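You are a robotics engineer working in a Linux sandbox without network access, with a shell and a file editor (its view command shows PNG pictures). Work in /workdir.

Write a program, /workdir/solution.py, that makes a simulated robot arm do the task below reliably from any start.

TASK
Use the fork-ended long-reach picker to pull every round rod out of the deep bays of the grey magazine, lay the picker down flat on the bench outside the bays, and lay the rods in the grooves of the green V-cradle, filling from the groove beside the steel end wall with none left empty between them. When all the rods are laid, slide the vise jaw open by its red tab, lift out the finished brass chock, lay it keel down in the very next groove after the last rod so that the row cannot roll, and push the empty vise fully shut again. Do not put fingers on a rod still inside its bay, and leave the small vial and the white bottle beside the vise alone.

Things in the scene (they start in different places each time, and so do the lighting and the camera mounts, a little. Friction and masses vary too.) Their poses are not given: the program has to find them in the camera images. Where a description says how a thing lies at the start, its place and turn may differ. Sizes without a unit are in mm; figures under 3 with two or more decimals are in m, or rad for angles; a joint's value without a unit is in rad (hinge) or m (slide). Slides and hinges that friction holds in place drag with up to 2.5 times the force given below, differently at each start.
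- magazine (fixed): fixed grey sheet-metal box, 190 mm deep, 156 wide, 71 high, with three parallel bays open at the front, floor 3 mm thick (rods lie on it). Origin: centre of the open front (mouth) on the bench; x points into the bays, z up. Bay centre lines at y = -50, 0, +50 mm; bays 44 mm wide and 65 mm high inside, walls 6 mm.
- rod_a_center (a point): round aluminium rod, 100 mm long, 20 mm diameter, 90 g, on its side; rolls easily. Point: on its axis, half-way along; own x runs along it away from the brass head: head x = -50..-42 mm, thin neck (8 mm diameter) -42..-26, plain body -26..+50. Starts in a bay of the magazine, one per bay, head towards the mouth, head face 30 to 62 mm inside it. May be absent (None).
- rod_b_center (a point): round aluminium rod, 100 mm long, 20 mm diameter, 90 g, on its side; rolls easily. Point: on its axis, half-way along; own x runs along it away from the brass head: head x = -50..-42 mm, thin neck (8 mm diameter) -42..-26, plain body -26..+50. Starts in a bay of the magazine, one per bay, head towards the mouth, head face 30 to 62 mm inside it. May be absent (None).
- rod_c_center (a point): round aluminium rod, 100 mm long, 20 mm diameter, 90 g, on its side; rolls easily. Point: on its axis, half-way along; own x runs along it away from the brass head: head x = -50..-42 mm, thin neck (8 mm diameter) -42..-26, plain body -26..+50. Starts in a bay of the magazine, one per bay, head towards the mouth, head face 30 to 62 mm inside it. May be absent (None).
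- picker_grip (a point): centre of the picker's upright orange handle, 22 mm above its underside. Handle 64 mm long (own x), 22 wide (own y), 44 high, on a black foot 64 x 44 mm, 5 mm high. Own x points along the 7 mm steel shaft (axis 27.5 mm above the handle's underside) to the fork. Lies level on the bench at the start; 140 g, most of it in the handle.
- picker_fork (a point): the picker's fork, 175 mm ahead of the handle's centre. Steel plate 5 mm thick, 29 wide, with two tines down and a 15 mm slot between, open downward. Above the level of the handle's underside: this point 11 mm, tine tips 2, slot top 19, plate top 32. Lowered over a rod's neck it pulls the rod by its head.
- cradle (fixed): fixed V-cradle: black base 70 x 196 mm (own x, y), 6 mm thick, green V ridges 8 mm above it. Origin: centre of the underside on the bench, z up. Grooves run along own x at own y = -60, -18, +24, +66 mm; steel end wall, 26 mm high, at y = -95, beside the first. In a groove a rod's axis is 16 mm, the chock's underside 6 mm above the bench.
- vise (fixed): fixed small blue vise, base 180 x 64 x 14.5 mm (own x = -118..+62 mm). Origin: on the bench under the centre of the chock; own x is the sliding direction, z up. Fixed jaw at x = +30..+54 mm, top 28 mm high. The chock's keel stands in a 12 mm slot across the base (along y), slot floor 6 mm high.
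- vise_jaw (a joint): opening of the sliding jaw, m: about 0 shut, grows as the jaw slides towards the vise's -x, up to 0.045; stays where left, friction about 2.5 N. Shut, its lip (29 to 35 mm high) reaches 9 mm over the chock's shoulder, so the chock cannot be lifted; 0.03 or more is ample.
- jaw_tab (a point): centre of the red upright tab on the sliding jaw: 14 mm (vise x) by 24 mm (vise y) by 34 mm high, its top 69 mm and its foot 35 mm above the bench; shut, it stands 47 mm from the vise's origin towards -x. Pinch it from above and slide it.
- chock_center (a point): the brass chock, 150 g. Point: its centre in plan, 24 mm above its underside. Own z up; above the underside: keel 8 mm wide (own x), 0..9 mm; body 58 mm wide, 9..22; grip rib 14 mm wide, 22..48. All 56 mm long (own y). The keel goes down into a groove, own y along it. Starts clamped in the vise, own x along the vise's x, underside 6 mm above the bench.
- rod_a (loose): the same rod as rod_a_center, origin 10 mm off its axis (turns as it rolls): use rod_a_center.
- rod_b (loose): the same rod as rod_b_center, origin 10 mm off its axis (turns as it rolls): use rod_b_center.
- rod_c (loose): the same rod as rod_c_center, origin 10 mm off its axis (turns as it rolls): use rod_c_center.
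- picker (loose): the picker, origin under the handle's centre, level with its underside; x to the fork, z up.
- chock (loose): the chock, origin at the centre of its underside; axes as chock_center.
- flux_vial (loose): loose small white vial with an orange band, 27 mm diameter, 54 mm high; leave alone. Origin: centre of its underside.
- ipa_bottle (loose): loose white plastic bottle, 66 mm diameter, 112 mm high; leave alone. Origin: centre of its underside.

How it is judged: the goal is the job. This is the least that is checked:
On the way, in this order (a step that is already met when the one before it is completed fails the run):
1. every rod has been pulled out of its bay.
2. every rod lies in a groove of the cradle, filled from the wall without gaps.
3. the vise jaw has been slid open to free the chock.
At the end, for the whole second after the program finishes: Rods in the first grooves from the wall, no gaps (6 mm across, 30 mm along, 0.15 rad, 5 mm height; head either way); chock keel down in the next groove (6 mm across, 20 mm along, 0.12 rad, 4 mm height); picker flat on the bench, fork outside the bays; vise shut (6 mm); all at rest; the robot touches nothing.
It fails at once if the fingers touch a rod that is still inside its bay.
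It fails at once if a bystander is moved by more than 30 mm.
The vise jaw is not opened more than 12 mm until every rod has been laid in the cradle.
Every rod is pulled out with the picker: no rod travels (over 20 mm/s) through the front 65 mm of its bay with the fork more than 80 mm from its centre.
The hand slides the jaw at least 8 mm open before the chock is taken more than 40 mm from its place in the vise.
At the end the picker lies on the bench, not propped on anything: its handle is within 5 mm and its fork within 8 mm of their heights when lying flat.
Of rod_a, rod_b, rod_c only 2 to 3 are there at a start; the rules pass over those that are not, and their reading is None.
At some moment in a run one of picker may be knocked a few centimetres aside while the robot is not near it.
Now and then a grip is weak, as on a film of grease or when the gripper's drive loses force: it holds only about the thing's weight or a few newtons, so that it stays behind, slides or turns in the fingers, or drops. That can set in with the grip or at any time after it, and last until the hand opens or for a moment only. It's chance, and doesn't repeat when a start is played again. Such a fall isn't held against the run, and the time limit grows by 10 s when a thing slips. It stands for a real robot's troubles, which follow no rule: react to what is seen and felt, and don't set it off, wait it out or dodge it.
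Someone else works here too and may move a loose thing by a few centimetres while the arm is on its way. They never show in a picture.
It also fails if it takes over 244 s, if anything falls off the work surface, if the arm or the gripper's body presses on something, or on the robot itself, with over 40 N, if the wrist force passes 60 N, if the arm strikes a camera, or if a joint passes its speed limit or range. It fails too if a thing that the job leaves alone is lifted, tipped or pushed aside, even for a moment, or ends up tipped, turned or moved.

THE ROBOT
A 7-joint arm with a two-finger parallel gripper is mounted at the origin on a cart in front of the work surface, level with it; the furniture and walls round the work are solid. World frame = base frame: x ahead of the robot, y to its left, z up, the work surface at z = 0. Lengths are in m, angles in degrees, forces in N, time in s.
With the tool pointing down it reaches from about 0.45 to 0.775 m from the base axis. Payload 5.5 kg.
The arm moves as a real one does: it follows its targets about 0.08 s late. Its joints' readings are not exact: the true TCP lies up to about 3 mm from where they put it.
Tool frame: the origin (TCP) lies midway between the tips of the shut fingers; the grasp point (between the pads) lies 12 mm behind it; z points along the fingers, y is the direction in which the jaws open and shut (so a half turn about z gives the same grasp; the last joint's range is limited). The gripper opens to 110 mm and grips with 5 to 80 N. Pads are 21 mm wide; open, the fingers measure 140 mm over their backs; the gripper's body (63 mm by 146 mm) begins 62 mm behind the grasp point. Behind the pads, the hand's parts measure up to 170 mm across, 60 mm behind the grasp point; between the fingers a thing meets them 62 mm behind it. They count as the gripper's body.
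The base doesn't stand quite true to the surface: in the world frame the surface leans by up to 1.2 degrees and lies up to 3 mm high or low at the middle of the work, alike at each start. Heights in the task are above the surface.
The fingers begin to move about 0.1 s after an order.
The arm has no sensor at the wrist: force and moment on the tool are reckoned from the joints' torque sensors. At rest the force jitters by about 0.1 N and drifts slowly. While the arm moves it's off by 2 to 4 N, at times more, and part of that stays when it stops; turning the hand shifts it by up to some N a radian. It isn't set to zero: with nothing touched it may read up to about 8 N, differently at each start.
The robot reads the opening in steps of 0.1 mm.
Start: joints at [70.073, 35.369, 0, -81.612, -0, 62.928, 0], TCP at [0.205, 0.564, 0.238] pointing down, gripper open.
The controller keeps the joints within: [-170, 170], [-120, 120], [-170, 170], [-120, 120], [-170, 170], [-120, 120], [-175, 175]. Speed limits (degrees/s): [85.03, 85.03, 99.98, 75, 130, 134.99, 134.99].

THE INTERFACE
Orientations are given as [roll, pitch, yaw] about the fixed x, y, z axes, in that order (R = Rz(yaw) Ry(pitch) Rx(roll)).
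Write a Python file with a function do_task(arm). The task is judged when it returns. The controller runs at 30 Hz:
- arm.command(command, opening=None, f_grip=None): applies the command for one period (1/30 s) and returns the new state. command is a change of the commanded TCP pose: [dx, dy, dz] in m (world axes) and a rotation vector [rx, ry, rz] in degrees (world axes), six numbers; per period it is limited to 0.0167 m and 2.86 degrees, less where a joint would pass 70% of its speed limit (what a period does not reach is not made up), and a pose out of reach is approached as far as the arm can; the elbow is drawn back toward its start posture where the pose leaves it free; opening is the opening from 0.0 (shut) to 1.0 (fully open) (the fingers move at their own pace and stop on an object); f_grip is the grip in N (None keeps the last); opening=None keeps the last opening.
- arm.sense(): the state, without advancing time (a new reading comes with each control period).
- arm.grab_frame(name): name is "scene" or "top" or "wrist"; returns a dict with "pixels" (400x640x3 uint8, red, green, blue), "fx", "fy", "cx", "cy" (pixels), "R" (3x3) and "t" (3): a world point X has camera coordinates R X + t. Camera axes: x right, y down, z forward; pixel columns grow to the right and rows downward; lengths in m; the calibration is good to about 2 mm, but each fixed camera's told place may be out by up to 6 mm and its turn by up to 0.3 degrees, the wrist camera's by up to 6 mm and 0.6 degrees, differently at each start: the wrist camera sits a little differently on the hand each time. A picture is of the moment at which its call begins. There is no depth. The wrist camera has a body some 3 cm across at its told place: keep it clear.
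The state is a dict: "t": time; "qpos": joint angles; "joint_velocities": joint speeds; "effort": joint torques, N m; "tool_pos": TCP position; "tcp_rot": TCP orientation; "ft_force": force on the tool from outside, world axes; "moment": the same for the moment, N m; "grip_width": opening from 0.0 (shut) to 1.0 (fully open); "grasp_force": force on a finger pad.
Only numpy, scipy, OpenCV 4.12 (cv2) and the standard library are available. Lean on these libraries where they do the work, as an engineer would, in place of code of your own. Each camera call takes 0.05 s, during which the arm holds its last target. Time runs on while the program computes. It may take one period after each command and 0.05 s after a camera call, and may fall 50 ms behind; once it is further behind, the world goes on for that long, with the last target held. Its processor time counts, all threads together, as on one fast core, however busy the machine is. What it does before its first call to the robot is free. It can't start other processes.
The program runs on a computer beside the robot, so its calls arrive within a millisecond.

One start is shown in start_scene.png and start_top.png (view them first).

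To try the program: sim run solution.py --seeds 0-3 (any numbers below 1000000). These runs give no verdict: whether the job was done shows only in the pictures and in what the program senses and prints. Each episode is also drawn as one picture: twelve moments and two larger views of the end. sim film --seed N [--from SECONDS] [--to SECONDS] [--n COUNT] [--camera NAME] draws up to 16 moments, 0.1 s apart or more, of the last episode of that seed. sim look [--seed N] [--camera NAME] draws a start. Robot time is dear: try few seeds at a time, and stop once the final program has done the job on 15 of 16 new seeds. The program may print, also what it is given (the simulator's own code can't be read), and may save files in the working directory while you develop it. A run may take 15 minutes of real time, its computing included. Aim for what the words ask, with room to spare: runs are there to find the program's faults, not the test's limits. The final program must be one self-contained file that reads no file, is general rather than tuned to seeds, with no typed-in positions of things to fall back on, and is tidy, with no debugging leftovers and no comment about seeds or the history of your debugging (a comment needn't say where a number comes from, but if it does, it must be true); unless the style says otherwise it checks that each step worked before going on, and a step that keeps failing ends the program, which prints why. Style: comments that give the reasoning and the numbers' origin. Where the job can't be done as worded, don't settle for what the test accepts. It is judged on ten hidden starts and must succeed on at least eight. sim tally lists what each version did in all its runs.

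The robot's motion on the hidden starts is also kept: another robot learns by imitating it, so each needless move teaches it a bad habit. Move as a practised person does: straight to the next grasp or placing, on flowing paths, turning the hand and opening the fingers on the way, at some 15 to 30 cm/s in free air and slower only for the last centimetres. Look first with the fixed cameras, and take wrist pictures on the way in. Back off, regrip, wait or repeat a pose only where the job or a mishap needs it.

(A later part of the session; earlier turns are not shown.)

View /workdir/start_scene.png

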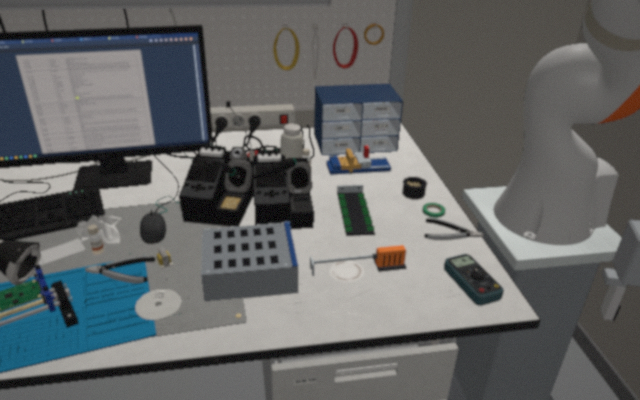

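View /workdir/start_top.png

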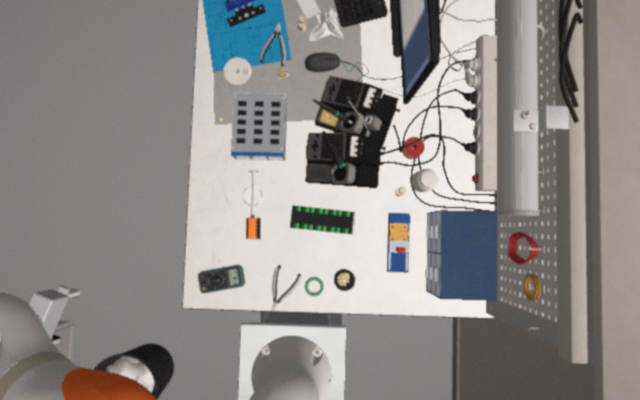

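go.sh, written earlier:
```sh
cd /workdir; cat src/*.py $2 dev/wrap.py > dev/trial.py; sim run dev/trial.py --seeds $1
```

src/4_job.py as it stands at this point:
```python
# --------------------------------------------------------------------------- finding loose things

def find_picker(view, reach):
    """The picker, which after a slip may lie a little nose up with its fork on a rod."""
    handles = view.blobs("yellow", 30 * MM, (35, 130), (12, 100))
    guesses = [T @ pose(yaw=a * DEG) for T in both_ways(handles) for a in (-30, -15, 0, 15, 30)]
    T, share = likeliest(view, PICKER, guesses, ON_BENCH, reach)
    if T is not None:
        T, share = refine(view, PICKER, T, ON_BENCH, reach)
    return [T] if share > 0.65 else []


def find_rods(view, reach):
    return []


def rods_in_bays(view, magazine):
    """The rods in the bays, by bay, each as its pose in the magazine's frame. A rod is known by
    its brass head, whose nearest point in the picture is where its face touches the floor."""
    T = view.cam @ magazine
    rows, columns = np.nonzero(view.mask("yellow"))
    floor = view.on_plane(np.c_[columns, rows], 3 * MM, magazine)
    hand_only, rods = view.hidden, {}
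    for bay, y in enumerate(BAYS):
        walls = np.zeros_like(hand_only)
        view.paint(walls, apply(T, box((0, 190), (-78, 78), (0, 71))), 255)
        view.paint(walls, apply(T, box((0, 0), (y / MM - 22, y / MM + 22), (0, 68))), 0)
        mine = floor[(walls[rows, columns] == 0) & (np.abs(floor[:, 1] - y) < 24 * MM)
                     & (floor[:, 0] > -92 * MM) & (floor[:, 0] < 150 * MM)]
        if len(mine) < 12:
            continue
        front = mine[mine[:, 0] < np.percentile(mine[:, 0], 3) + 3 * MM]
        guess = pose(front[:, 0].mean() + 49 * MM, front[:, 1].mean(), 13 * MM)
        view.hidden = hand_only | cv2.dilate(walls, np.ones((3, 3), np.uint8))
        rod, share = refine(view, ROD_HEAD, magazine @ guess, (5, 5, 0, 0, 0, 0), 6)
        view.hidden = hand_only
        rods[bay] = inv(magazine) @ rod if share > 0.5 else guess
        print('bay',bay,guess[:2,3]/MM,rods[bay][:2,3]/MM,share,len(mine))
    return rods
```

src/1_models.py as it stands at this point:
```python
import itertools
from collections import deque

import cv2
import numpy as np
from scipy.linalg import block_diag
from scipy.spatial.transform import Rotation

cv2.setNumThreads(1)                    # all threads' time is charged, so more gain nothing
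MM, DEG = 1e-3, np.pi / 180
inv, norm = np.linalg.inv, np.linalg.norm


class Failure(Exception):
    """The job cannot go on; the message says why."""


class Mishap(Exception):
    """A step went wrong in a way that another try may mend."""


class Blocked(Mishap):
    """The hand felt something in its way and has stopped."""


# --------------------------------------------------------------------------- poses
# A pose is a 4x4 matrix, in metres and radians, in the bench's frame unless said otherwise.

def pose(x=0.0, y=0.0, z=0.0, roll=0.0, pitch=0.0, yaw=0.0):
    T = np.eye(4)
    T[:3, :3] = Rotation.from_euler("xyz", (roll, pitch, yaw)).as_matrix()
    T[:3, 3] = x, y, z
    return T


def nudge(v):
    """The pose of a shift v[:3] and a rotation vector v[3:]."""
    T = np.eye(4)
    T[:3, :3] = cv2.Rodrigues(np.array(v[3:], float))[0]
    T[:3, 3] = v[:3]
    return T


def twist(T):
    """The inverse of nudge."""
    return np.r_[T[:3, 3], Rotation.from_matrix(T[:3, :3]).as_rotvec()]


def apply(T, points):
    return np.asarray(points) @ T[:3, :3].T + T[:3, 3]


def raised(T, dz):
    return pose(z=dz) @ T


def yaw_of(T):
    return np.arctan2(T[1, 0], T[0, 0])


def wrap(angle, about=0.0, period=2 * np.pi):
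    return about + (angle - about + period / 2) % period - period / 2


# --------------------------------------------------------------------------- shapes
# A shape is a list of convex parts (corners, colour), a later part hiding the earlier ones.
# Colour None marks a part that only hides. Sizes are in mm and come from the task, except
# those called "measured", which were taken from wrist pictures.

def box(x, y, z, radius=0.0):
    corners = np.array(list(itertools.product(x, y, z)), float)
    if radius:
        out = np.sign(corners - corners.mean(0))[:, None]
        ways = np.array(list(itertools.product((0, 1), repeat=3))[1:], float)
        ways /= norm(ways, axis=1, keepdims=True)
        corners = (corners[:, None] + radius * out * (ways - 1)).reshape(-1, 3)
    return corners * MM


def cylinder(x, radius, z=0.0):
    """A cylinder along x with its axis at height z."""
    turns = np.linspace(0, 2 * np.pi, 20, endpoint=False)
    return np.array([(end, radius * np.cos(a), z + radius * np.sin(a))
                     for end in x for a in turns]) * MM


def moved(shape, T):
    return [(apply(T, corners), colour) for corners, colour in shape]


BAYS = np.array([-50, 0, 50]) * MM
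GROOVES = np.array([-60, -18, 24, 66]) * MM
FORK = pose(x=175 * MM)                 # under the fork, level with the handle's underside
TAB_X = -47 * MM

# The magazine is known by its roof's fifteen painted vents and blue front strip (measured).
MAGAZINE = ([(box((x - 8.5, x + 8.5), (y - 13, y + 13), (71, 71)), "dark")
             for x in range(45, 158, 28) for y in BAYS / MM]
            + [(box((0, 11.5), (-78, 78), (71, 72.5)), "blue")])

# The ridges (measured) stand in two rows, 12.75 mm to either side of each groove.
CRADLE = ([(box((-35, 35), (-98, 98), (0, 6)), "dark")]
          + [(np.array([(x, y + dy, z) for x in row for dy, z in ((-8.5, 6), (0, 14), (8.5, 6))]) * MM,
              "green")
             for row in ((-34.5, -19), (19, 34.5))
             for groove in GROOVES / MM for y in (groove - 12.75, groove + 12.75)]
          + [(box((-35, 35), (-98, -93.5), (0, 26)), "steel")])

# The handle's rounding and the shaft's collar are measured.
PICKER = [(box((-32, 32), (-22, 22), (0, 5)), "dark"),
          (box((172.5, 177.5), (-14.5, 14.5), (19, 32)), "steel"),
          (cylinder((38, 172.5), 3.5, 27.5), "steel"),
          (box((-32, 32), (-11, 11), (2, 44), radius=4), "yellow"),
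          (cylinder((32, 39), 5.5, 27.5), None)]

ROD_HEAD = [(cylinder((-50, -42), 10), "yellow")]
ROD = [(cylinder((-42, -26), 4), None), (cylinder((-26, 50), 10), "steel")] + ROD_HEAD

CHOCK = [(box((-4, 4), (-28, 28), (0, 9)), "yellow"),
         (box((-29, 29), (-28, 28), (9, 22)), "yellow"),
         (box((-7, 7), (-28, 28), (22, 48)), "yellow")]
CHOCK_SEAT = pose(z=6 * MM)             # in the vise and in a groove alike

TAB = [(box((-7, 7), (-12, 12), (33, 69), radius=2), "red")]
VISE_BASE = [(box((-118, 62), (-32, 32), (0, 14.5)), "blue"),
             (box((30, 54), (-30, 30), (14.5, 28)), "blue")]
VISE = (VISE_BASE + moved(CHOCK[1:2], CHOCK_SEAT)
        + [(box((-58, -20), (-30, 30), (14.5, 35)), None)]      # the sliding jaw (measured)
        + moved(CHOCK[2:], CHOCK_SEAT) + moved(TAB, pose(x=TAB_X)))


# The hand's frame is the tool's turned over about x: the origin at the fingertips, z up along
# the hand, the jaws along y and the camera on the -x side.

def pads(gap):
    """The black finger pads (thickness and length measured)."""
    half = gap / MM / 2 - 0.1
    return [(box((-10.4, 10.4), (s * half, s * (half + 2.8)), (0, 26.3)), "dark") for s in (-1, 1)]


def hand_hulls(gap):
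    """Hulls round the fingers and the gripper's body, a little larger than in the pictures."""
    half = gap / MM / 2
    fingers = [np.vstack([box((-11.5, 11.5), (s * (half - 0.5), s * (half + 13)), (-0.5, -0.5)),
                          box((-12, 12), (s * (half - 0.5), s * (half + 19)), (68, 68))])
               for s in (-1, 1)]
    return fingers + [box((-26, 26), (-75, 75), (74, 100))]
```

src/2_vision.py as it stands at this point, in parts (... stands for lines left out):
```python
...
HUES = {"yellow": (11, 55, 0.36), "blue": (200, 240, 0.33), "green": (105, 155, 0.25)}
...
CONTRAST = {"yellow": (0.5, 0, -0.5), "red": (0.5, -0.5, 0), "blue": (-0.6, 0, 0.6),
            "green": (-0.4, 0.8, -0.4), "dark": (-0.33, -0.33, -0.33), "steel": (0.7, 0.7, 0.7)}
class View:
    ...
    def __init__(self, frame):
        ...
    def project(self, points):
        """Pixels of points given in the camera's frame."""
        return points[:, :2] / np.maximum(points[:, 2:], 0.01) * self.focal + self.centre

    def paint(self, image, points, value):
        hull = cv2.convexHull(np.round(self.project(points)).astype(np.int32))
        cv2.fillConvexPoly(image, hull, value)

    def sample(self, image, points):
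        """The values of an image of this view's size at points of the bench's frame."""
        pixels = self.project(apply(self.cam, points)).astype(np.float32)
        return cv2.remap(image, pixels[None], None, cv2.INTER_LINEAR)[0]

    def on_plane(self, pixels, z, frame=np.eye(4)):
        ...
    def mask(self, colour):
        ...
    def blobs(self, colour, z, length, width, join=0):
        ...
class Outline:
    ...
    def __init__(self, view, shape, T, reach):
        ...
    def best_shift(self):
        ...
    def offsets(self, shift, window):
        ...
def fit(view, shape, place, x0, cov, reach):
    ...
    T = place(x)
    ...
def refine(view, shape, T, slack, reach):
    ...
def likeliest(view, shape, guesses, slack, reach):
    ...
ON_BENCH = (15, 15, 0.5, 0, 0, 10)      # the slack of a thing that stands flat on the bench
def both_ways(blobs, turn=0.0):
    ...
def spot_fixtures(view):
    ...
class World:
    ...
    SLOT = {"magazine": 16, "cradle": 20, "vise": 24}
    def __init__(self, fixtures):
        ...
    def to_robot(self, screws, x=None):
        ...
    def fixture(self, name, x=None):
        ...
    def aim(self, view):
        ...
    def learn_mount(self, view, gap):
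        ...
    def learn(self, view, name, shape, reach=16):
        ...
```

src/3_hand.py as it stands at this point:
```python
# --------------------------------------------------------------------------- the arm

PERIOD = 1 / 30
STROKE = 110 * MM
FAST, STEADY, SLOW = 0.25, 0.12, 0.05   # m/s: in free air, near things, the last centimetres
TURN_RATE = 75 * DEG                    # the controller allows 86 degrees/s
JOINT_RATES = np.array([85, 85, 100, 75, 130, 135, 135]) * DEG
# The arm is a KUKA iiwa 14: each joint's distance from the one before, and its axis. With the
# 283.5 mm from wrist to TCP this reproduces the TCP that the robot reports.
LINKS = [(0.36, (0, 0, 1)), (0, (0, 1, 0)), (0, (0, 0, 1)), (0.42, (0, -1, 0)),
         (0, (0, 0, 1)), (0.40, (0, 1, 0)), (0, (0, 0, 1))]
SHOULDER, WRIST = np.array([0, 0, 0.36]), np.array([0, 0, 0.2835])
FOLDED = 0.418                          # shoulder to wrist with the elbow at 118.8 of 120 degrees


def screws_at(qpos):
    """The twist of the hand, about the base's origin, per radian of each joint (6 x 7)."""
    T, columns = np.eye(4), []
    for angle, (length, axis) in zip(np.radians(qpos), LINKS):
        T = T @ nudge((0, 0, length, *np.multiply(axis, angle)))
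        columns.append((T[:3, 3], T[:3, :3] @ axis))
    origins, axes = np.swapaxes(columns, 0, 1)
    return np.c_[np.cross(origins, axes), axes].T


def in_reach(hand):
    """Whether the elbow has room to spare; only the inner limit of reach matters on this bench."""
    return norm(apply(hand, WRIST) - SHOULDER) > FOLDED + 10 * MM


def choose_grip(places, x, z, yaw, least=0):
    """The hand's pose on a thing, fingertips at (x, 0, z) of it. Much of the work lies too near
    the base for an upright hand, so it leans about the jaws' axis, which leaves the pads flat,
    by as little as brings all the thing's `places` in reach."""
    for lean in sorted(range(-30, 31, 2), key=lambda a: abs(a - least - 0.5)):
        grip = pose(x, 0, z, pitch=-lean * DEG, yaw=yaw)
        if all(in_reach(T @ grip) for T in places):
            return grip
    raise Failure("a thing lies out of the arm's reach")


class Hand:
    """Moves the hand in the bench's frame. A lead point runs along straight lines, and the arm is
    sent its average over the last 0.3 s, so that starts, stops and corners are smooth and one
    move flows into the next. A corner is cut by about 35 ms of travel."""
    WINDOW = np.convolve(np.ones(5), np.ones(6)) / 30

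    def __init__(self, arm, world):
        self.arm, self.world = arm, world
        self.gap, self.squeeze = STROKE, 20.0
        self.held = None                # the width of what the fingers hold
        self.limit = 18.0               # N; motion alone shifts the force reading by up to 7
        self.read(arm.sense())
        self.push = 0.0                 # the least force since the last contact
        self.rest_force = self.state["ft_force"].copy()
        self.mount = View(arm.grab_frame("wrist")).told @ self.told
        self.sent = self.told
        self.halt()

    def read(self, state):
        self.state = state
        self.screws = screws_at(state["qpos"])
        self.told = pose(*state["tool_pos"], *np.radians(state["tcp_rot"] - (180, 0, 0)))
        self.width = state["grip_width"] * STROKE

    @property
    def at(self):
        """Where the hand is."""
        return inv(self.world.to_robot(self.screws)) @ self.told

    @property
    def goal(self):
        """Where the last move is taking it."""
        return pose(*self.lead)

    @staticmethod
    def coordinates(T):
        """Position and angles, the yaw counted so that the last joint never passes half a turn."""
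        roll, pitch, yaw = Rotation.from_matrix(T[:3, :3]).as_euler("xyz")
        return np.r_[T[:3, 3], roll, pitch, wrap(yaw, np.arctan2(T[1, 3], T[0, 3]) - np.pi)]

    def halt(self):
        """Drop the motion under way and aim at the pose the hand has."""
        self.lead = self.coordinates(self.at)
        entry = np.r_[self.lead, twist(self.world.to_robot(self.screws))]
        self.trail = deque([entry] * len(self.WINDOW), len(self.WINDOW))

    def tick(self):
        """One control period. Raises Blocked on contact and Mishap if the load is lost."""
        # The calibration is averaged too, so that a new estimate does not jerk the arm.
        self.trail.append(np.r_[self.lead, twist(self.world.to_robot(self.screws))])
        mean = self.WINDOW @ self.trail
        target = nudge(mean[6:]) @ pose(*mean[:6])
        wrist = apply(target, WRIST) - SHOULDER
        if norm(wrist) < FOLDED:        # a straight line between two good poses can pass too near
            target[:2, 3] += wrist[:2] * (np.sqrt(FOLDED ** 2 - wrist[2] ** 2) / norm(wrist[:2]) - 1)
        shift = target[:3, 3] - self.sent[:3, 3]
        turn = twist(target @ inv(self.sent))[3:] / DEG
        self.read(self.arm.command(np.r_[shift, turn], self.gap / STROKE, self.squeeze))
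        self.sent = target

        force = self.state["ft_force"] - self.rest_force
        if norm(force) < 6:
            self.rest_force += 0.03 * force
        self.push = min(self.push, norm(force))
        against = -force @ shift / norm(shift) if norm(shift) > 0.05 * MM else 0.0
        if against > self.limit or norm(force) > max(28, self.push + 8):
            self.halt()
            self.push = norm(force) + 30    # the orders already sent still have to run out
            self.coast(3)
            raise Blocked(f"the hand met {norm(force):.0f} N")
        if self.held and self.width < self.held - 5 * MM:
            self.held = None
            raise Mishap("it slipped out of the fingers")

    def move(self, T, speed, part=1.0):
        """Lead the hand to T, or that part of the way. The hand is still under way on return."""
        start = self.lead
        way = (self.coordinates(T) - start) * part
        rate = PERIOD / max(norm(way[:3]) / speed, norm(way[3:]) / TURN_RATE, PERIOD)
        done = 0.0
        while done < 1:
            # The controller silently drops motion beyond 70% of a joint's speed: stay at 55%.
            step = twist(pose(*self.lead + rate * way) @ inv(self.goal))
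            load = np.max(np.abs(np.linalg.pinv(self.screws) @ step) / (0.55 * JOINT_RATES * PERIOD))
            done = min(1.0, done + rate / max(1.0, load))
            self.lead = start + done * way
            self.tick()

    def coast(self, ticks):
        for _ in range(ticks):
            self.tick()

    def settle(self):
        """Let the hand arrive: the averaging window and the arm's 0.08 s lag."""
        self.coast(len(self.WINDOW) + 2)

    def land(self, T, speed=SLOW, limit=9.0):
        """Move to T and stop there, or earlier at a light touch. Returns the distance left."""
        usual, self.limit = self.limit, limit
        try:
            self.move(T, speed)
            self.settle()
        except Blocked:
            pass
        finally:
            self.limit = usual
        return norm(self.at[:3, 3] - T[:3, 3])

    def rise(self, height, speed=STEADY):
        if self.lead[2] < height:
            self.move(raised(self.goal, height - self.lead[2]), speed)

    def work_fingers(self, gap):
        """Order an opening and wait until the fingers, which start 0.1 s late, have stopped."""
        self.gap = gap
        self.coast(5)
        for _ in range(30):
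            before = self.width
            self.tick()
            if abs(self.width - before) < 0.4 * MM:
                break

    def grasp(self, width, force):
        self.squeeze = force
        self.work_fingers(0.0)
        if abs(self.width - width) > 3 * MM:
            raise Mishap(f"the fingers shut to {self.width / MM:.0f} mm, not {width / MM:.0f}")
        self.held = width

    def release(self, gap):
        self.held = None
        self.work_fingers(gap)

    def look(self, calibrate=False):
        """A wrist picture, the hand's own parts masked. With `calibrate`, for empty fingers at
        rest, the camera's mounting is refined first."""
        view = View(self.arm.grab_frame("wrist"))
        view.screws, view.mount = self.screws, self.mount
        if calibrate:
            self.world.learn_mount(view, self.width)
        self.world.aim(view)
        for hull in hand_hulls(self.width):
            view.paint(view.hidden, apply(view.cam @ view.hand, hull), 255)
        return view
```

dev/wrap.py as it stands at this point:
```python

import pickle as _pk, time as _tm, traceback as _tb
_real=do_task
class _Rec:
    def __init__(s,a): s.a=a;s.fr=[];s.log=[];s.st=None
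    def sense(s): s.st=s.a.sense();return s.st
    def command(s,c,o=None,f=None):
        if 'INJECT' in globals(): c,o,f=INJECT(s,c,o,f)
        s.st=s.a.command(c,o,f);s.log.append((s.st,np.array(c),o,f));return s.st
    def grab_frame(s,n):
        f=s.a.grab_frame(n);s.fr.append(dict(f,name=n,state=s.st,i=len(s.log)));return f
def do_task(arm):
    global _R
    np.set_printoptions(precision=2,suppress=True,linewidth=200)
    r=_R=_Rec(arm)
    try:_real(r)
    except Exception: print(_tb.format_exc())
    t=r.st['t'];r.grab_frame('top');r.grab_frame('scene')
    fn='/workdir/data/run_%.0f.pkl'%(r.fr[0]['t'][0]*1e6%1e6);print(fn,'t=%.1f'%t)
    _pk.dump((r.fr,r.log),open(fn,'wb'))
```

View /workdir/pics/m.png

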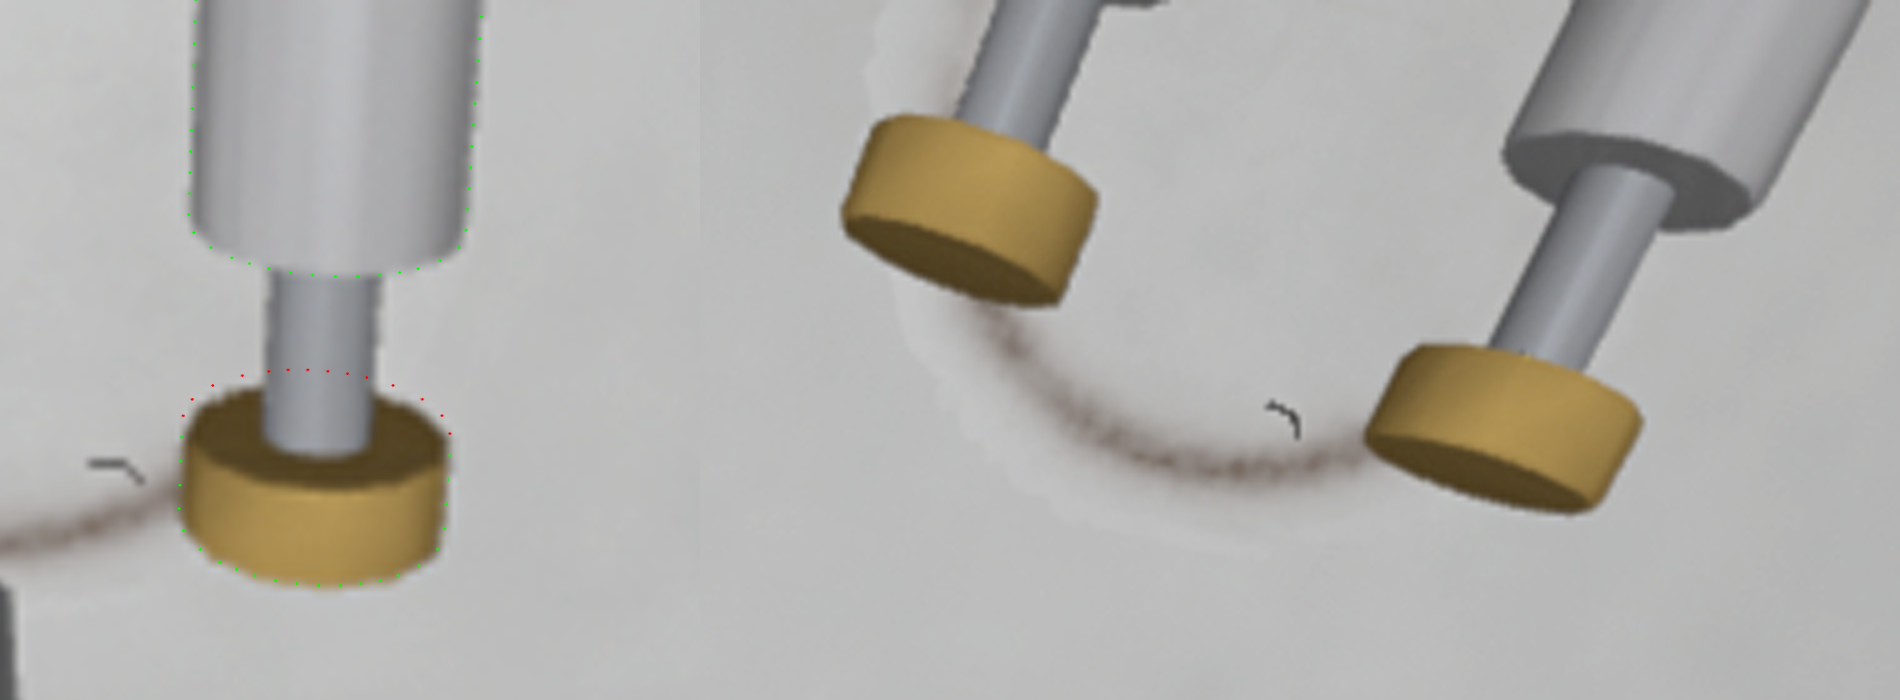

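```bash
cd /workdir; rm src/5_tmp.py; cat > src/4_find.py <<'E'
# --------------------------------------------------------------------------- finding loose things

def find_picker(view, reach=12):
    """The picker's pose or None. After a slip it may lie tilted, its fork on a rod."""
    handles = view.blobs("yellow", 30 * MM, (35, 140), (12, 100))
    for turns in ((0,), range(-75, 91, 15)):    # seen aslant, the handle's patch misleads
        guesses = [T @ pose(yaw=a * DEG) for T in both_ways(handles) for a in turns]
        T, share = likeliest(view, PICKER, guesses, ON_BENCH, reach)
        if 0.3 < share < 0.85:
            tilted, better = refine(view, PICKER, T, (10, 10, 5, 1, 6, 5), reach)
            if better > share + 0.1:
                T, share = tilted, better
        if share > 0.7:
            return T
    return None


def find_rods(view, known, cradle):
    """The rods whose heads show, on the bench or the cradle. The directions of the known rods
    are tried first, since trying all of them takes 60 ms a rod."""
    rods = []
    for centre, _ in view.blobs("yellow", 14 * MM, (12, 40), (3, 32)):
        near = np.all(np.abs(apply(inv(cradle), (*centre, 0))[:2]) < (100 * MM, 130 * MM))
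        nearest = min(known, key=lambda T: norm(apply(T, (-46 * MM, 0, 0))[:2] - centre))
        searches = [([yaw_of(nearest) + a * DEG for a in (-8, 0, 8)],
                     nearest[2, 3] if near else 10 * MM, ON_BENCH)]
        searches += [(np.arange(0, 360, 12) * DEG, z * MM, (15, 15, 5, 0, 6, 10) if near else ON_BENCH)
                     for z in ((16,) if near else (10,))]
        for yaws, z, slack in searches:
            guesses = [pose(*centre, z, yaw=yaw) @ pose(x=46 * MM) for yaw in yaws]
            T, share = likeliest(view, ROD, guesses, slack, 8)
            if 0.4 < share < 0.8:
                T, share = refine(view, ROD, T, slack, 5)
            if share > 0.65:
                if all(norm(T[:3, 3] - other[:3, 3]) > 12 * MM for other in rods):
                    rods.append(T)
                break
    return rods


def find_rods_in_bays(view, magazine):
    """The rods not yet wholly out, by bay, as poses in the magazine's frame. The nearest point
    of a brass head in the picture is where its face touches the floor, which gives a first guess."""
    T = view.cam @ magazine
    rows, columns = np.nonzero(view.mask("yellow"))
    floor = view.on_plane(np.c_[columns, rows], 3 * MM, magazine)
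    hand_only, rods = view.hidden, {}
    for bay, y in enumerate(BAYS):
        walls = np.zeros_like(hand_only)
        view.paint(walls, apply(T, MAGAZINE_HULL), 255)
        view.paint(walls, apply(T, box((0, 0), (y / MM - 22, y / MM + 22), (0, 68))), 0)
        brass = floor[(walls[rows, columns] == 0) & (np.abs(floor[:, 1] - y) < 24 * MM)
                      & (np.abs(floor[:, 0]) < 150 * MM)]
        if len(brass) < 12:
            continue
        face = brass[brass[:, 0] < np.percentile(brass[:, 0], 3) + 3 * MM].mean(0)
        guess = pose(face[0] + 47.5 * MM, face[1], 13 * MM if face[0] > -50 * MM else 10 * MM)
        view.hidden = hand_only | cv2.dilate(walls, np.ones((3, 3), np.uint8))
        rod, share = refine(view, ROD_HEAD, magazine @ guess, (5, 5, 0, 0, 0, 0), 6)
        view.hidden = hand_only
        rod = inv(magazine) @ rod if share > 0.5 else guess
        if not is_out(rod):
            rods[bay] = rod
    return rods


def is_out(rod):
    """Whether a rod, posed in the magazine's frame, is clear of the bays."""
    ends = apply(rod, [(-50 * MM, 0, 0), (50 * MM, 0, 0)])
    return np.all((ends[:, 0] < -3 * MM) | (np.abs(ends[:, 1]) > 80 * MM))


def find_chock(view, known):
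    """The chock's pose or None. Dropped on a flat place, it leans 20 degrees from its keel."""
    T, share = refine(view, CHOCK, known, (4, 4, 0.5, 0.5, 0.5, 3), 10)
    if share > 0.75:
        return T
    guesses = [pose(*centre, 22 * MM, pitch=lean * DEG, yaw=turn * DEG) @ pose(z=-22 * MM)
               for centre, _ in view.blobs("yellow", 25 * MM, (50, 130), (35, 110))
               for turn in range(0, 180, 15) for lean in (-20, 0, 20)]
    slack = (15, 15, 8, 6, 12, 12)
    T, share = likeliest(view, CHOCK, guesses, slack, 12)
    if share > 0.3:
        T, share = refine(view, CHOCK, T, slack, 6)
    return T if share > 0.75 else None


def picker_at(x, y, height, pitch=0.0, yaw=0.0):
    """The picker with its fork at x, y and, there, the handle's underside level at `height`."""
    return pose(x, y, height, pitch=pitch, yaw=yaw) @ inv(FORK)


class Room:
    """The bare bench as the top camera first saw it. Places are given in the magazine's frame as
    the same picture shows it, so that camera's error cancels."""
    # Discs that cover the picker in plan: x along it, and radius.
    DISCS = np.array([(-20, 25), (20, 25), (70, 8), (105, 8), (140, 8), (175, 15)]) * MM

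    def __init__(self, view, magazine, picker):
        self.view, self.magazine = view, magazine
        bare = (view.rgb.min(2) > 0.68).astype(np.uint8)
        for hull in (box((-42, 48), (-32, 32), (0, 44)), box((32, 188), (-24, 24), (0, 32))):
            view.paint(bare, apply(view.cam @ picker, hull), 1)
        pixel = apply(view.cam, magazine[:3, 3])[2] / view.focal[0]
        self.distance = cv2.distanceTransform(cv2.medianBlur(bare, 3), cv2.DIST_L2, 5) * pixel

    def discs(self, pickers):
        pickers = np.array(pickers)
        return pickers[:, None, :3, 3] + self.DISCS[:, :1] * pickers[:, None, :3, 0]

    def clearance(self, pickers):
        """How far each disc of each of these poses of the picker is from anything else."""
        centres = self.discs(pickers) * (1, 1, 0)
        distance = self.view.sample(self.distance, apply(self.magazine, centres.reshape(-1, 3)))
        return distance.reshape(len(centres), -1) - self.DISCS[:, 1]

    def crowded(self, picker):
        """Whether the handle would be within 15 mm of something."""
        return self.clearance([picker])[0, :2].min() < 15 * MM

    def parking(self, lanes):
        """Where to lay the picker: 35 mm clear of all else if that can be, the rods in their
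        lanes included, so that fingers fit and a knock does no harm, and near the last pull."""
        pickers = [T @ inv(FORK) for turn in [pose(yaw=a * DEG) for a in range(-40, 41, 10)]
                   for x in range(-130, -49, 20) for y in range(-140, 141, 10)
                   for T in [nudge((x * MM, y * MM, 0, 0, 0, 0)) @ turn]]
        centres, clear = self.discs(pickers), self.clearance(pickers)
        travel = np.inf
        for y in lanes:
            beyond = np.maximum(OUT_X - 50 * MM - centres[..., 0], 0)
            clear = np.minimum(clear, np.hypot(beyond, centres[..., 1] - y) - 10 * MM - self.DISCS[:, 1])
            last = self.discs([picker_at(OUT_X + HOOK_X, y, 0)])
            travel = np.minimum(travel, norm(centres - last, axis=2).mean(1))
        return pickers[np.argmax(np.minimum(clear.min(1), 35 * MM) - 0.1 * travel)]


E
cat > src/5_job.py <<'E'
# --------------------------------------------------------------------------- the job

# Heights of the handle's underside. Carried, the tines pass 7.5 mm over a rod in its bay and the
# plate 7.5 mm under the roof; hooked, they are 4 mm over the floor and still below the axis of a
# rod that has dropped to the bench.
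CARRIED, HOOKED = 28.5 * MM, 5 * MM
NECK_X, HOOK_X = -34 * MM, -40 * MM     # along a rod: the fork amid its neck, and against its head
OUT_X = -62 * MM                        # a pulled rod's centre: its tail is 12 mm clear of the mouth
HANDLE_UP = 14 * DEG                    # lifts the handle's rear 50 mm, over 40 mm high clutter
JAW_OPEN = 36 * MM
# The arm is stiff (about 100 N/mm measured) and so cannot land on anything gently. A thing is
# let go just above its seat, and the grip is eased first so that it would slide, not press.
DROP, EASY_GRIP = 1.2 * MM, 9.0
NARROW = 30 * MM                        # an opening that fits between the rods in the cradle
TRAVEL = 55 * MM                        # fingertips over the handle, the tallest thing by the rods
OVER_VISE = 90 * MM                     # and over the tab


def facing(T, yaw, heading):
    """Of the two equal grips at `yaw` in the frame T, the one nearer to a heading on the bench."""
    return wrap(yaw_of(T) + yaw, heading, np.pi) - yaw_of(T)


def apart(A, B):
    """How far two poses differ, as the largest shift within 50 mm along x of their origin."""
    ends = np.array([(-50, 0, 0), (50, 0, 0)]) * MM
    return min(norm(apply(A, ends) - apply(B, way), axis=1).max() for way in (ends, ends[::-1]))


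class Job:
    def __init__(self, arm):
        self.arm = arm
        top = View(arm.grab_frame("top"))
        fixtures = spot_fixtures(top)
        self.picker = find_picker(top, 5)
        if self.picker is None:
            raise Failure("the top camera does not show the picker")
        self.room = Room(top, fixtures["magazine"], self.picker)
        self.world = World(fixtures)
        self.hand = Hand(arm, self.world)
        self.grip = None                # the hand's pose in the frame of what it holds
        self.fit_bias = np.eye(4)
        self.in_bays = None             # bay: rod's pose in the magazine's frame; None if unknown
        self.lanes = {}                 # bay: y of its rod
        self.rods = []
        self.chock = None               # None while it sits in the vise
        self.opening = 0.0

    magazine = property(lambda self: self.world.fixture("magazine"))
    cradle = property(lambda self: self.world.fixture("cradle"))
    vise = property(lambda self: self.world.fixture("vise"))

    def run(self):
        self.insist("pulling out the rods", self.pull_rods, tries=5)
        self.rods = [self.magazine @ pose(OUT_X, y, 10 * MM) for y in self.lanes.values()]
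        for _ in range(2 * len(self.rods)):
            if self.empty_grooves():
                self.insist("laying a rod", self.lay_rod)
        if self.empty_grooves():
            raise Failure("the rods do not stay in their grooves")
        self.insist("opening the vise", self.open_vise)
        self.insist("laying the chock", self.lay_chock)
        self.insist("shutting the vise", self.shut_vise)
        self.hand.settle()

    def insist(self, what, step, tries=4):
        for _ in range(tries):
            try:
                return step()
            except Mishap as mishap:
                reason = f"{what}: {mishap}"
                print(f"{self.hand.state['t']:.1f} s, {reason}")
                self.let_go()
        raise Failure(f"{reason} ({tries} tries)")

    # ----------------------------------------------------------------------- shared moves

    def let_go(self):
        """After a mishap: put down what is held, open the hand and take it clear."""
        hand = self.hand
        hand.halt()
        if hand.held and self.resting:
            try:
                self.set_down(self.resting(), slowly=True)
            except Mishap:
                pass
        hand.release(max(NARROW, hand.width + 14 * MM))
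        hand.rise(OVER_VISE)

    def search(self, see, near):
        """Look from high up round the places where a thing may have gone."""
        hand = self.hand
        for place in (near, self.cradle, self.magazine @ pose(x=-100 * MM)):
            out = place[:2, 3] * max(1, 0.46 / norm(place[:2, 3]))
            hand.rise(OVER_VISE)
            hand.move(pose(*out, 0.2, yaw=np.pi), FAST)
            hand.coast(8)
            found = see(hand.look())
            if found is not None:
                return found
        raise Mishap("it is nowhere to be seen")

    def take(self, see, T, grip_for, hover, gap, width, force):
        """Go down on a thing believed to be at T and grasp it; returns its pose. The last picture
        is taken on the way down, and it must agree with the one before, or else the thing has been
        moved or is rolling, and the fingers wait above its new place."""
        hand = self.hand
        hand.gap = gap
        for _ in range(12):
            target = T @ grip_for(T)
            hand.move(raised(target, hover), FAST)
            hand.move(raised(target, hover - 14 * MM), 0.07)
            seen = see(hand.look())
            if seen is None:
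                T = self.search(see, T)
                continue
            still, T = apart(seen, T) < 6 * MM, seen
            if still:
                break
            print('moved',hand.state['t'],xyy(T))
        else:
            raise Mishap("it does not lie still")
        self.grip = grip_for(T)
        hand.move(raised(T @ self.grip, hover - 22 * MM), 0.08)
        hand.move(T @ self.grip, 0.08)
        hand.coast(8)
        hand.grasp(width, force)
        return T

    def in_hand(self, view, shape, slack):
        """Where a picture shows the held thing in the hand's frame, or None."""
        T, share = refine(view, shape, view.hand @ inv(self.grip), slack, 14)
        if 0.3 < share < 0.75:
            T, share = refine(view, shape, T, slack, 6)
        print('  in hand %.1f'%self.hand.state['t'],twist(self.grip@inv(view.hand)@T)/np.repeat((MM,DEG),3),round(share,2))
        return inv(view.hand) @ T if share > 0.6 else None

    def set_down(self, T, slowly=False):
        """Lower the hand until it is DROP above T, the last 8 mm slowly and with the grip eased."""
        hand = self.hand
        if hand.lead[2] > T[2, 3] + 9 * MM:
            hand.move(raised(T, 9 * MM), SLOW if slowly else 0.09)
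        hand.squeeze = EASY_GRIP
        try:
            hand.move(raised(T, DROP), 0.03, limit=10)
            hand.coast(8, limit=10)
        except Blocked:
            print('touched',hand.state['t'],(hand.at-T)[:3,3]/MM)

    # ----------------------------------------------------------------------- the picker

    def lookout(self):
        """The hand's pose for seeing into the bays. The deepest head, 62 mm in and 55 mm under
        the roof, shows from 48 degrees off the vertical. The picture is wide enough for that only
        sideways, so the hand turns across the bays and leans 10 degrees towards them."""
        T = pose(pitch=-10 * DEG) @ pose(yaw=-65 * DEG)
        eye = T[:3, :3] @ inv(self.hand.mount)[:3, 3]
        for slope, back in itertools.product((55, 53, 51, 49, 47, 45), range(260, 120, -5)):
            T[:3, 3] = np.array((-back, 0, 13 + (back + 62) / np.tan(slope * DEG))) * MM - eye
            if T[2, 3] > 75 * MM and in_reach(self.magazine @ T):
                return self.magazine @ T
        raise Failure("the hand cannot get to where it would see into the bays")

    def see_picker(self, view):
        view.hide(self.magazine, MAGAZINE_HULL)
        T = find_picker(view)
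        if T is not None:
            self.picker = T
        return T

    def survey_bays(self):
        hand = self.hand
        hand.move(self.lookout(), FAST, part=0.8)
        self.world.learn(hand.look(calibrate=True), "magazine", MAGAZINE)
        hand.move(self.lookout(), FAST)
        hand.coast(7)
        view = hand.look(calibrate=True)
        if not self.world.learn(view, "magazine", MAGAZINE):
            raise Mishap("the wrist camera does not show the magazine")
        hand_only = view.hidden.copy()
        self.see_picker(view)
        view.hidden = hand_only
        view.hide(self.picker, box((-36, 36), (-15, 15), (0, 48)))     # orange passes for brass
        in_bays = find_rods_in_bays(view, self.magazine)
        print('bays',{b:r[:2,3]/MM for b,r in in_bays.items()})
        self.lanes.update({bay: np.clip(rod[1, 3], BAYS[bay] - 6 * MM, BAYS[bay] + 6 * MM)
                           for bay, rod in in_bays.items()})     # the fork has 7.5 mm a side
        if len(self.lanes) < 2:
            raise Mishap(f"the bays show {len(self.lanes)} rods, where there are two or three")
        self.in_bays = in_bays

    def pull_end(self, y, height):
        """The picker at the end of a pull, its handle raised if clutter stands under it."""
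        x = OUT_X + HOOK_X
        return picker_at(x, y, height, HANDLE_UP * self.room.crowded(picker_at(x, y, 0)))

    def take_picker(self, places):
        """Grasp the handle near the centre of mass, 8 mm ahead of its middle."""
        hand = self.hand

        def grip_for(T):
            return choose_grip([T, raised(T, CARRIED), *places], 8 * MM, 14 * MM, np.pi)

        def see(view):
            self.world.learn(view, "cradle", CRADLE)
            return self.see_picker(view)

        self.resting = self.picker_resting
        T = self.take(see, self.picker, grip_for, 66 * MM, 38 * MM, 22 * MM, 20.0)
        self.first_grip = self.grip
        # The picker still lies where it was seen, so this picture shows the fit's own error.
        seen = self.in_hand(hand.look(), PICKER, (10, 0.5, 2, 0.3, 1, 0.3))
        if seen is None:
            raise Mishap("the picker does not sit right in the fingers")
        self.fit_bias = self.grip @ seen
        return T

    def check_picker(self):
        """Follow small slips of the picker in the fingers; a large one calls for a new grip."""
        view = self.hand.look()
        view.hide(self.magazine, MAGAZINE_HULL)
        seen = self.in_hand(view, PICKER, (10, 0.5, 10, 0.3, 6, 0.3))
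        if seen is None:
            raise Mishap("the picker is not seen in the fingers")
        grip = self.fit_bias @ inv(seen)
        slip = twist(self.first_grip @ inv(grip))
        if norm(slip[:3]) > 7 * MM or norm(slip[3:]) > 3 * DEG:
            raise Mishap("the picker has slipped in the fingers")
        fork = FORK[:3, 3]
        if norm(apply(self.grip @ inv(grip), fork) - fork) > 1.5 * MM:
            self.grip = grip

    def picker_resting(self):
        """The hand's pose with the picker put down where it is, or just ahead of any clutter."""
        T = self.hand.goal @ inv(self.first_grip)
        T = inv(self.magazine) @ pose(*T[:2, 3], yaw=yaw_of(T))
        for _ in range(12):
            if self.room.crowded(T):
                T = T @ pose(x=5 * MM)
        self.picker = self.magazine @ T
        target = self.picker @ self.first_grip
        over = self.hand.goal
        over[:2, 3] = target[:2, 3]
        self.hand.move(over, SLOW)
        return target

    def carry(self, T, speed):
        """Move the picker to T in the magazine's frame."""
        self.hand.move(self.magazine @ T @ self.grip, speed)

    def pull_rods(self):
        hand = self.hand
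        if self.in_bays is None:
            self.survey_bays()
        parking = self.room.parking(self.lanes.values())
        ends = [self.pull_end(y, z) for y in self.lanes.values() for z in (HOOKED, CARRIED)]
        lying = self.take_picker([self.magazine @ T for T in ends + [parking, raised(parking, CARRIED)]])

        # Lift it, and if a slip left the fork in a bay, draw it straight out first.
        fork = inv(self.magazine) @ lying @ FORK
        (x, y), yaw = fork[:2, 3], yaw_of(fork)
        self.carry(picker_at(x, y, CARRIED, yaw=yaw), STEADY)
        # The bay farthest from the parking place comes first.
        order = sorted(self.in_bays, key=lambda bay: -abs(BAYS[bay] - (parking @ FORK)[1, 3]))
        if x > -20 * MM:
            self.carry(picker_at(x, y, CARRIED, yaw=yaw) @ pose(x=-x - 30 * MM), STEADY)
        for bay in order:
            self.pull_rod(bay)

        self.carry(raised(parking, CARRIED), 0.18)
        self.check_picker()
        self.picker = self.magazine @ parking
        self.set_down(self.picker @ self.grip)
        hand.release(38 * MM)
        hand.rise(TRAVEL + 5 * MM)

    def pull_rod(self, bay):
        hand, y = self.hand, self.lanes[bay]
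        neck = self.in_bays[bay][0, 3] + NECK_X
        self.carry(picker_at(min(-30 * MM, neck), y, CARRIED), 0.2)
        hand.coast(3)
        self.check_picker()
        # From here on a mishap may shift the rod, and the bays would have to be looked at again.
        others, self.in_bays = {b: rod for b, rod in self.in_bays.items() if b != bay}, None
        self.carry(picker_at(neck, y, CARRIED), 0.15)
        hand.coast(6)
        self.check_picker()
        self.carry(picker_at(neck, y, HOOKED), 0.06)
        hand.coast(4)

        # Any tilt is complete 45 mm out of the mouth, before the handle gets to the clutter.
        end = self.pull_end(y, HOOKED)
        if neck > -45 * MM:
            self.carry(pose(x=-45 * MM - OUT_X - HOOK_X) @ end, STEADY)
        self.carry(end, 0.10)
        hand.coast(5)
        # Easing 4 mm off the head before rising leaves the rod undisturbed.
        self.carry(pose(x=4 * MM, z=3 * MM) @ end, 0.04)
        self.carry(pose(x=4 * MM, z=CARRIED - HOOKED) @ end, 0.08)
        hand.coast(3)
        self.check_picker()
        if not self.head_shows(y):
            raise Mishap("the rod has not come out")
        self.in_bays = others

    def head_shows(self, y):
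        """Whether the scene camera has a brass head where the pull should have left it; the wrist
        camera does not see as far as the fork. Red exceeds blue there by 0.3, on bare bench 0.05."""
        view = View(self.arm.grab_frame("scene"))
        magazine, _ = refine(view, MAGAZINE, self.magazine, (10, 10, 2, 0, 0, 1), 8)
        round_head = [(OUT_X + dx * MM, y + dy * MM, 12 * MM)
                      for dx in range(-56, -39, 2) for dy in range(-15, 16, 3)]
        red, _, blue = view.sample(view.rgb, apply(magazine, round_head)).T
        print('head',np.max(red-blue))
        return np.max(red - blue) > 0.15

    # ----------------------------------------------------------------------- the rods

    def groove_of(self, rod):
        """The groove a rod lies in, or None. The limits are two thirds of the task's."""
        T = inv(self.cradle) @ rod
        groove = np.argmin(np.abs(GROOVES - T[1, 3]))
        off = np.abs(T[:3, 3] - (0, GROOVES[groove], 16 * MM))
        seated = np.all(off < np.array((20, 4, 3.5)) * MM) and abs(T[0, 0]) > np.cos(0.1)
        return groove if seated else None

    def empty_grooves(self):
        return sorted(set(range(len(self.rods))) - {self.groove_of(rod) for rod in self.rods})

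    def see_rod(self, view, wanted):
        """Bring all the rods' poses up to date, and return the wanted one's if it was seen."""
        view.hide(self.magazine, MAGAZINE_HULL)
        unseen, strays = set(range(len(self.rods))), []
        for T in find_rods(view, self.rods, self.cradle):
            same = [k for k in unseen if apart(T, self.rods[k]) < 12 * MM]
            if same:
                k = max(same, key=lambda k: k != wanted)
                self.rods[k] = T
                unseen.remove(k)
            else:
                strays.append(T)
        # Rods are all alike, so one in a new place can stand for the wanted one or any other.
        for T in sorted(strays, key=lambda T: apart(T, self.rods[wanted]))[:len(unseen)]:
            k = wanted if wanted in unseen else min(unseen, key=lambda k: apart(T, self.rods[k]))
            self.rods[k] = T
            unseen.remove(k)
        print('  rods %.1f'%self.hand.state['t'],wanted,unseen,*[xyy(inv(self.cradle if self.groove_of(T) is not None else self.magazine)@T).round(1) for T in self.rods])
        return None if wanted in unseen else self.rods[wanted]

    def rod_seat(self, groove, yaw):
        """A rod in a groove, held at `yaw` with the camera outward. It lies 3 mm towards its head,
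        so that the plain body and not the neck rests on the ridges."""
        turn = facing(self.cradle, yaw, np.pi) - yaw
        return self.cradle @ pose(0, GROOVES[groove], 16 * MM, yaw=turn) @ pose(x=-3 * MM)

    def lay_rod(self):
        hand, empty = self.hand, self.empty_grooves()
        if not empty:                   # a dropped rod has rolled into its groove
            return
        groove = empty[0]
        loose = [k for k, rod in enumerate(self.rods) if self.groove_of(rod) not in range(len(self.rods))]
        k = min(loose, key=lambda k: norm(self.rods[k][:2, 3] - self.cradle[:2, 3]))

        def grip_for(T):
            # The fingertips stop 3.5 mm over the bench, or more for the pad's corner as they lean.
            yaw = facing(T, 0, np.pi)
            seat = self.rod_seat(groove, yaw)
            grip = choose_grip([T, raised(T, 40 * MM), seat, raised(seat, 30 * MM)], 0, -6.5 * MM, yaw)
            return raised(grip, 10.5 * MM * abs(grip[2, 0]))

        def see(view):
            T = self.see_rod(view, k)
            if T is not None and not is_out(inv(self.magazine) @ T):
                raise Failure("a rod has got back into its bay, where the fingers must not touch it")
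            return T

        self.resting = None
        self.take(see, self.rods[k], grip_for, 52 * MM, NARROW, 20 * MM, 20.0)
        yaw = yaw_of(self.grip)
        try:
            hand.rise(TRAVEL - 5 * MM)
            hand.move(raised(self.rod_seat(groove, yaw), 36 * MM) @ self.grip, FAST)
            hand.coast(5)
        finally:
            at = hand.at @ inv(self.grip)
            self.rods[k] = pose(*at[:2, 3], 10 * MM, yaw=yaw_of(at))
        view = hand.look()
        seen = self.in_hand(view, ROD, (8, 0.3, 3, 0, 6, 0.3))
        if seen is not None and apart(seen, inv(self.grip)) > 2.5 * MM:
            self.grip = inv(seen)
        for rod in [view.hand @ inv(self.grip)] + self.rods[:k] + self.rods[k + 1:]:
            view.hide(rod, ROD_HULL)
        self.world.learn(view, "cradle", CRADLE)

        seat = self.rod_seat(groove, yaw)
        self.set_down(seat @ self.grip)
        hand.release(NARROW)
        self.rods[k] = seat
        hand.rise(TRAVEL)
        if self.see_rod(hand.look(), k) is None:
            self.search(lambda view: self.see_rod(view, k), seat)
        if groove in self.empty_grooves():
            raise Mishap("the rod does not lie in its groove")

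    # ----------------------------------------------------------------------- the vise and the chock

    def tab_at(self, opening):
        return self.vise @ pose(x=TAB_X - opening)

    def see_tab(self, view):
        """The tab's pose or None; also notes the jaw's opening."""
        guesses = [self.tab_at(opening * MM) for opening in range(0, 46, 9)]
        T, share = likeliest(view, TAB, guesses, (10, 1, 0.5, 0, 0, 0), 12)
        print('  tab',(TAB_X-(inv(self.vise)@T)[0,3])/MM,(inv(self.vise)@T)[1,3]/MM,share)
        if share < 0.6:
            return None
        self.opening = TAB_X - (inv(self.vise) @ T)[0, 3]
        return self.tab_at(self.opening)

    def slide_jaw(self, opening, see):
        """Pinch the tab fore and aft, so that the pads push it and need no friction. The fingers
        give way at about twice their grip: above the jaw's 6 N of drag, and gentle at its stop."""
        hand = self.hand
        ends = [raised(self.tab_at(end), z) for end in (0, JAW_OPEN) for z in (0, 30 * MM)]
        grip = choose_grip(ends, 0, 50 * MM, facing(self.vise, np.pi / 2, -np.pi / 2))
        self.resting = None
        self.take(see, self.tab_at(self.opening), lambda T: grip, 50 * MM, NARROW, 14 * MM, EASY_GRIP)
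        hand.move(self.tab_at(opening + 4 * MM * (opening <= 0)) @ grip, 0.07, limit=25)
        try:
            hand.move(self.tab_at(opening) @ grip, 0.02, limit=14)
            hand.coast(8, limit=14)
        except Blocked:
            pass                        # the stop; the picture after this shows if it was
        self.opening = opening
        hand.release(NARROW)
        hand.rise(OVER_VISE)
        if self.see_tab(hand.look()) is None:
            raise Mishap("the tab is not seen")

    def open_vise(self):
        hand = self.hand
        if self.opening < 2 * MM:
            hand.rise(TRAVEL + 15 * MM, FAST)
            over = self.tab_at(0) @ pose(z=OVER_VISE + 10 * MM, yaw=facing(self.vise, np.pi / 2, -np.pi / 2))
            hand.move(over, FAST, part=0.6)
            print('vise',self.world.learn(hand.look(), "vise", VISE, 20))

        def see(view):
            print('vise',self.world.learn(view, "vise", VISE if self.opening < 2 * MM else VISE_BASE))
            return self.see_tab(view)

        self.slide_jaw(JAW_OPEN, see)
        if self.opening < 30 * MM:
            raise Mishap(f"the jaw is only {self.opening / MM:.0f} mm open")

    def shut_vise(self):
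        self.slide_jaw(-1.5 * MM, self.see_tab)
        if self.opening > 2.5 * MM:
            raise Mishap(f"the jaw is still {self.opening / MM:.0f} mm open")

    def chock_seat(self, yaw):
        """The chock in the groove after the last rod, held at `yaw` with the camera outward."""
        turn = facing(self.cradle, np.pi / 2 + yaw, np.pi) - yaw
        return self.cradle @ pose(y=GROOVES[len(self.rods)], yaw=turn) @ CHOCK_SEAT

    def see_chock(self, view):
        T = find_chock(view, self.chock)
        print('  chock',T is not None and twist(inv(self.chock)@T)/np.repeat((MM,DEG),3))
        if T is not None:
            self.chock = T
        return T

    def chock_is_laid(self):
        """The limits are two thirds of the task's."""
        T = inv(self.chock_seat(np.pi / 2)) @ self.chock
        return (np.all(np.abs(T[:3, 3]) < np.array((4, 14, 2.7)) * MM)
                and min(abs(T[1, 1]), T[2, 2]) > np.cos(0.09))

    def lay_chock(self):
        hand = self.hand
        if self.chock is None:
            self.chock = self.vise @ CHOCK_SEAT

        def grip_for(T):
            # The top 15 mm of the rib: that keeps the gripper's body above the 112 mm bottle.
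            yaw = facing(T, np.pi / 2, -120 * DEG)
            seat = self.chock_seat(yaw)
            return choose_grip([T, raised(T, 35 * MM), seat, raised(seat, 35 * MM)], 0, 33 * MM, yaw)

        self.resting = None
        lying = self.take(self.see_chock, self.chock, grip_for, 51 * MM, NARROW, 14 * MM, 25.0)
        yaw = yaw_of(self.grip)
        try:
            # Up and 1 mm away from the fixed jaw, until the keel is over the jaws and the rods.
            hand.move(pose(*(lying[:2, 3] - self.vise[:2, 0] * MM), 45 * MM, yaw=yaw_of(lying)) @ self.grip, 0.10)
            hand.move(raised(self.chock_seat(yaw), 36 * MM) @ self.grip, FAST)
            hand.coast(5)
        finally:
            at = hand.at @ inv(self.grip)
            self.chock = pose(*at[:2, 3], 6 * MM, yaw=yaw_of(at))
        seen = self.in_hand(hand.look(), CHOCK, (0.3, 6, 4, 5, 0.3, 0.3))
        if seen is not None and apart(seen @ pose(yaw=np.pi / 2), inv(self.grip) @ pose(yaw=np.pi / 2)) > 2 * MM:
            self.grip = inv(seen)

        self.chock = self.chock_seat(yaw)
        self.set_down(self.chock @ self.grip)
        hand.release(NARROW)
        hand.rise(OVER_VISE)
        if self.see_chock(hand.look()) is None:
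            self.search(self.see_chock, self.chock)
        if not self.chock_is_laid():
            raise Mishap("the chock does not sit in its groove")


def do_task(arm):
    try:
        job = Job(arm)
        job.hand.look(calibrate=True)
        job.hand.gap = 38 * MM
        job.run()
    except Failure as failure:
        print("Stopped:", failure)
    else:
        print("Done.")
        x=job.world.x;print(x[:3]*1e3,x[3:6]/DEG,x[6]*1e3,x[7:9]/DEG,x[9:16]/DEG)
E
python3 - <<'E'
p='src/1_models.py';s=open(p).read()
s=s.replace('''# The ridges (measured)''','''MAGAZINE_HULL = box((0, 190), (-78, 78), (0, 72.5))

# The ridges (measured)''').replace('''"steel")] + ROD_HEAD
''','''"steel")] + ROD_HEAD
ROD_HULL = cylinder((-52, 52), 12)
''').replace('''"blue")])

MAGAZINE_HULL''','''"blue")])
MAGAZINE_HULL''')
open(p,'w').write(s)
p='src/2_vision.py';s=open(p).read()
s=s.replace('''    def sample(self''','''    def hide(self, T, hull):
        """Leave out of all searches what a convex thing at T covers."""
        self.paint(self.hidden, apply(self.cam @ T, hull), 255)

    def sample(self''')
open(p,'w').write(s)
p='src/3_hand.py';s=open(p).read()
a=s.index('    def land(');b=s.index('    def rise(')
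s=s[:a]+s[b:]
s=s.replace('''        self.limit = 18.0               # N; motion alone shifts the force reading by up to 7
''','')
s=s.replace("def tick(self):","def tick(self, limit=CONTACT):").replace("against > self.limit","against > limit")
s=s.replace("def move(self, T, speed, part=1.0):","def move(self, T, speed, part=1.0, limit=CONTACT):").replace('''            self.lead = start + done * way
            self.tick()''','''            self.lead = start + done * way
            self.tick(limit)''').replace('''    def coast(self, ticks):
        for _ in range(ticks):
            self.tick()''','''    def coast(self, ticks, limit=CONTACT):
        for _ in range(ticks):
            self.tick(limit)''')
s=s.replace("TURN_RATE =","CONTACT = 16.0                          # N against the motion; moving alone shows up to 7\nTURN_RATE =",1)
s=s.replace('''        self.mount = View(arm.grab_frame("wrist")).told @ self.told
''','''        self.mount = None               # hand to wrist camera, as told
''').replace('''        view.screws, view.mount =''','''        if self.mount is None:
            self.mount = view.told @ self.told
        view.screws, view.mount =''').replace("view.paint(view.hidden, apply(view.cam @ view.hand, hull), 255)","view.hide(view.hand, hull)")
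open(p,'w').write(s)
E
sed -i 's/^_real=do_task/_real=do_task\ndef xyy(T): return np.r_[T[:3,3]*1e3,yaw_of(T)\/DEG]/' dev/wrap.py
sh dev/go.sh 0
```

```text
seed 0: stopped at 0.05 s: the program stopped with an error, or used up its computing time (0.05 s)
  peaks (forces smoothed over 0.04 s; joint_speed as a share of its limit): {'wrist_N': 0.01, 'joint_speed': 0.0}
  printed:
    Traceback (most recent call last):
      File "/workdir/dev/trial.py", line 1328, in do_task
        t=r.st['t'];r.grab_frame('top');r.grab_frame('scene')
          ~~~~^^^^^
    TypeError: 'NoneType' object is not subscriptable
    Traceback (most recent call last):
      File "/workdir/dev/trial.py", line 1326, in do_task
        try:_real(r)
            ~~~~~^^^
      File "/workdir/dev/trial.py", line 1301, in do_task
        job = Job(arm)
      File "/workdir/dev/trial.py", line 822, in __init__
        self.room = Room(top, fixtures["magazine"], self.picker)
                    ~~~~^^^^^^^^^^^^^^^^^^^^^^^^^^^^^^^^^^^^^^^^
      File "/workdir/dev/trial.py", line 712, in __init__
        view.paint(bare, apply(view.cam @ picker, hull), 1)
        ~~~~~~~~~~^^^^^^^^^^^^^^^^^^^^^^^^^^^^^^^^^^^^^^^^^
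      File "/workdir/dev/trial.py", line 183, in paint
        hull = cv2.convexHull(np.round(self.project(points)).astype(np.int32))
                                       ~~~~~~~~~~~~^^^^^^^^
      File "/workdir/dev/trial.py", line 180, in project
        return points[:, :2] / np.maximum(points[:, 2:], 0.01) * self.focal + self.centre
               ~~~~~~~~~~~~~~^~~~~~~~~~~~~~~~~~~~~~~~~~~~~~~~~
    ValueError: operands could not be broadcast together with shapes (4,2,4) (4,6,4) 
1 run
```

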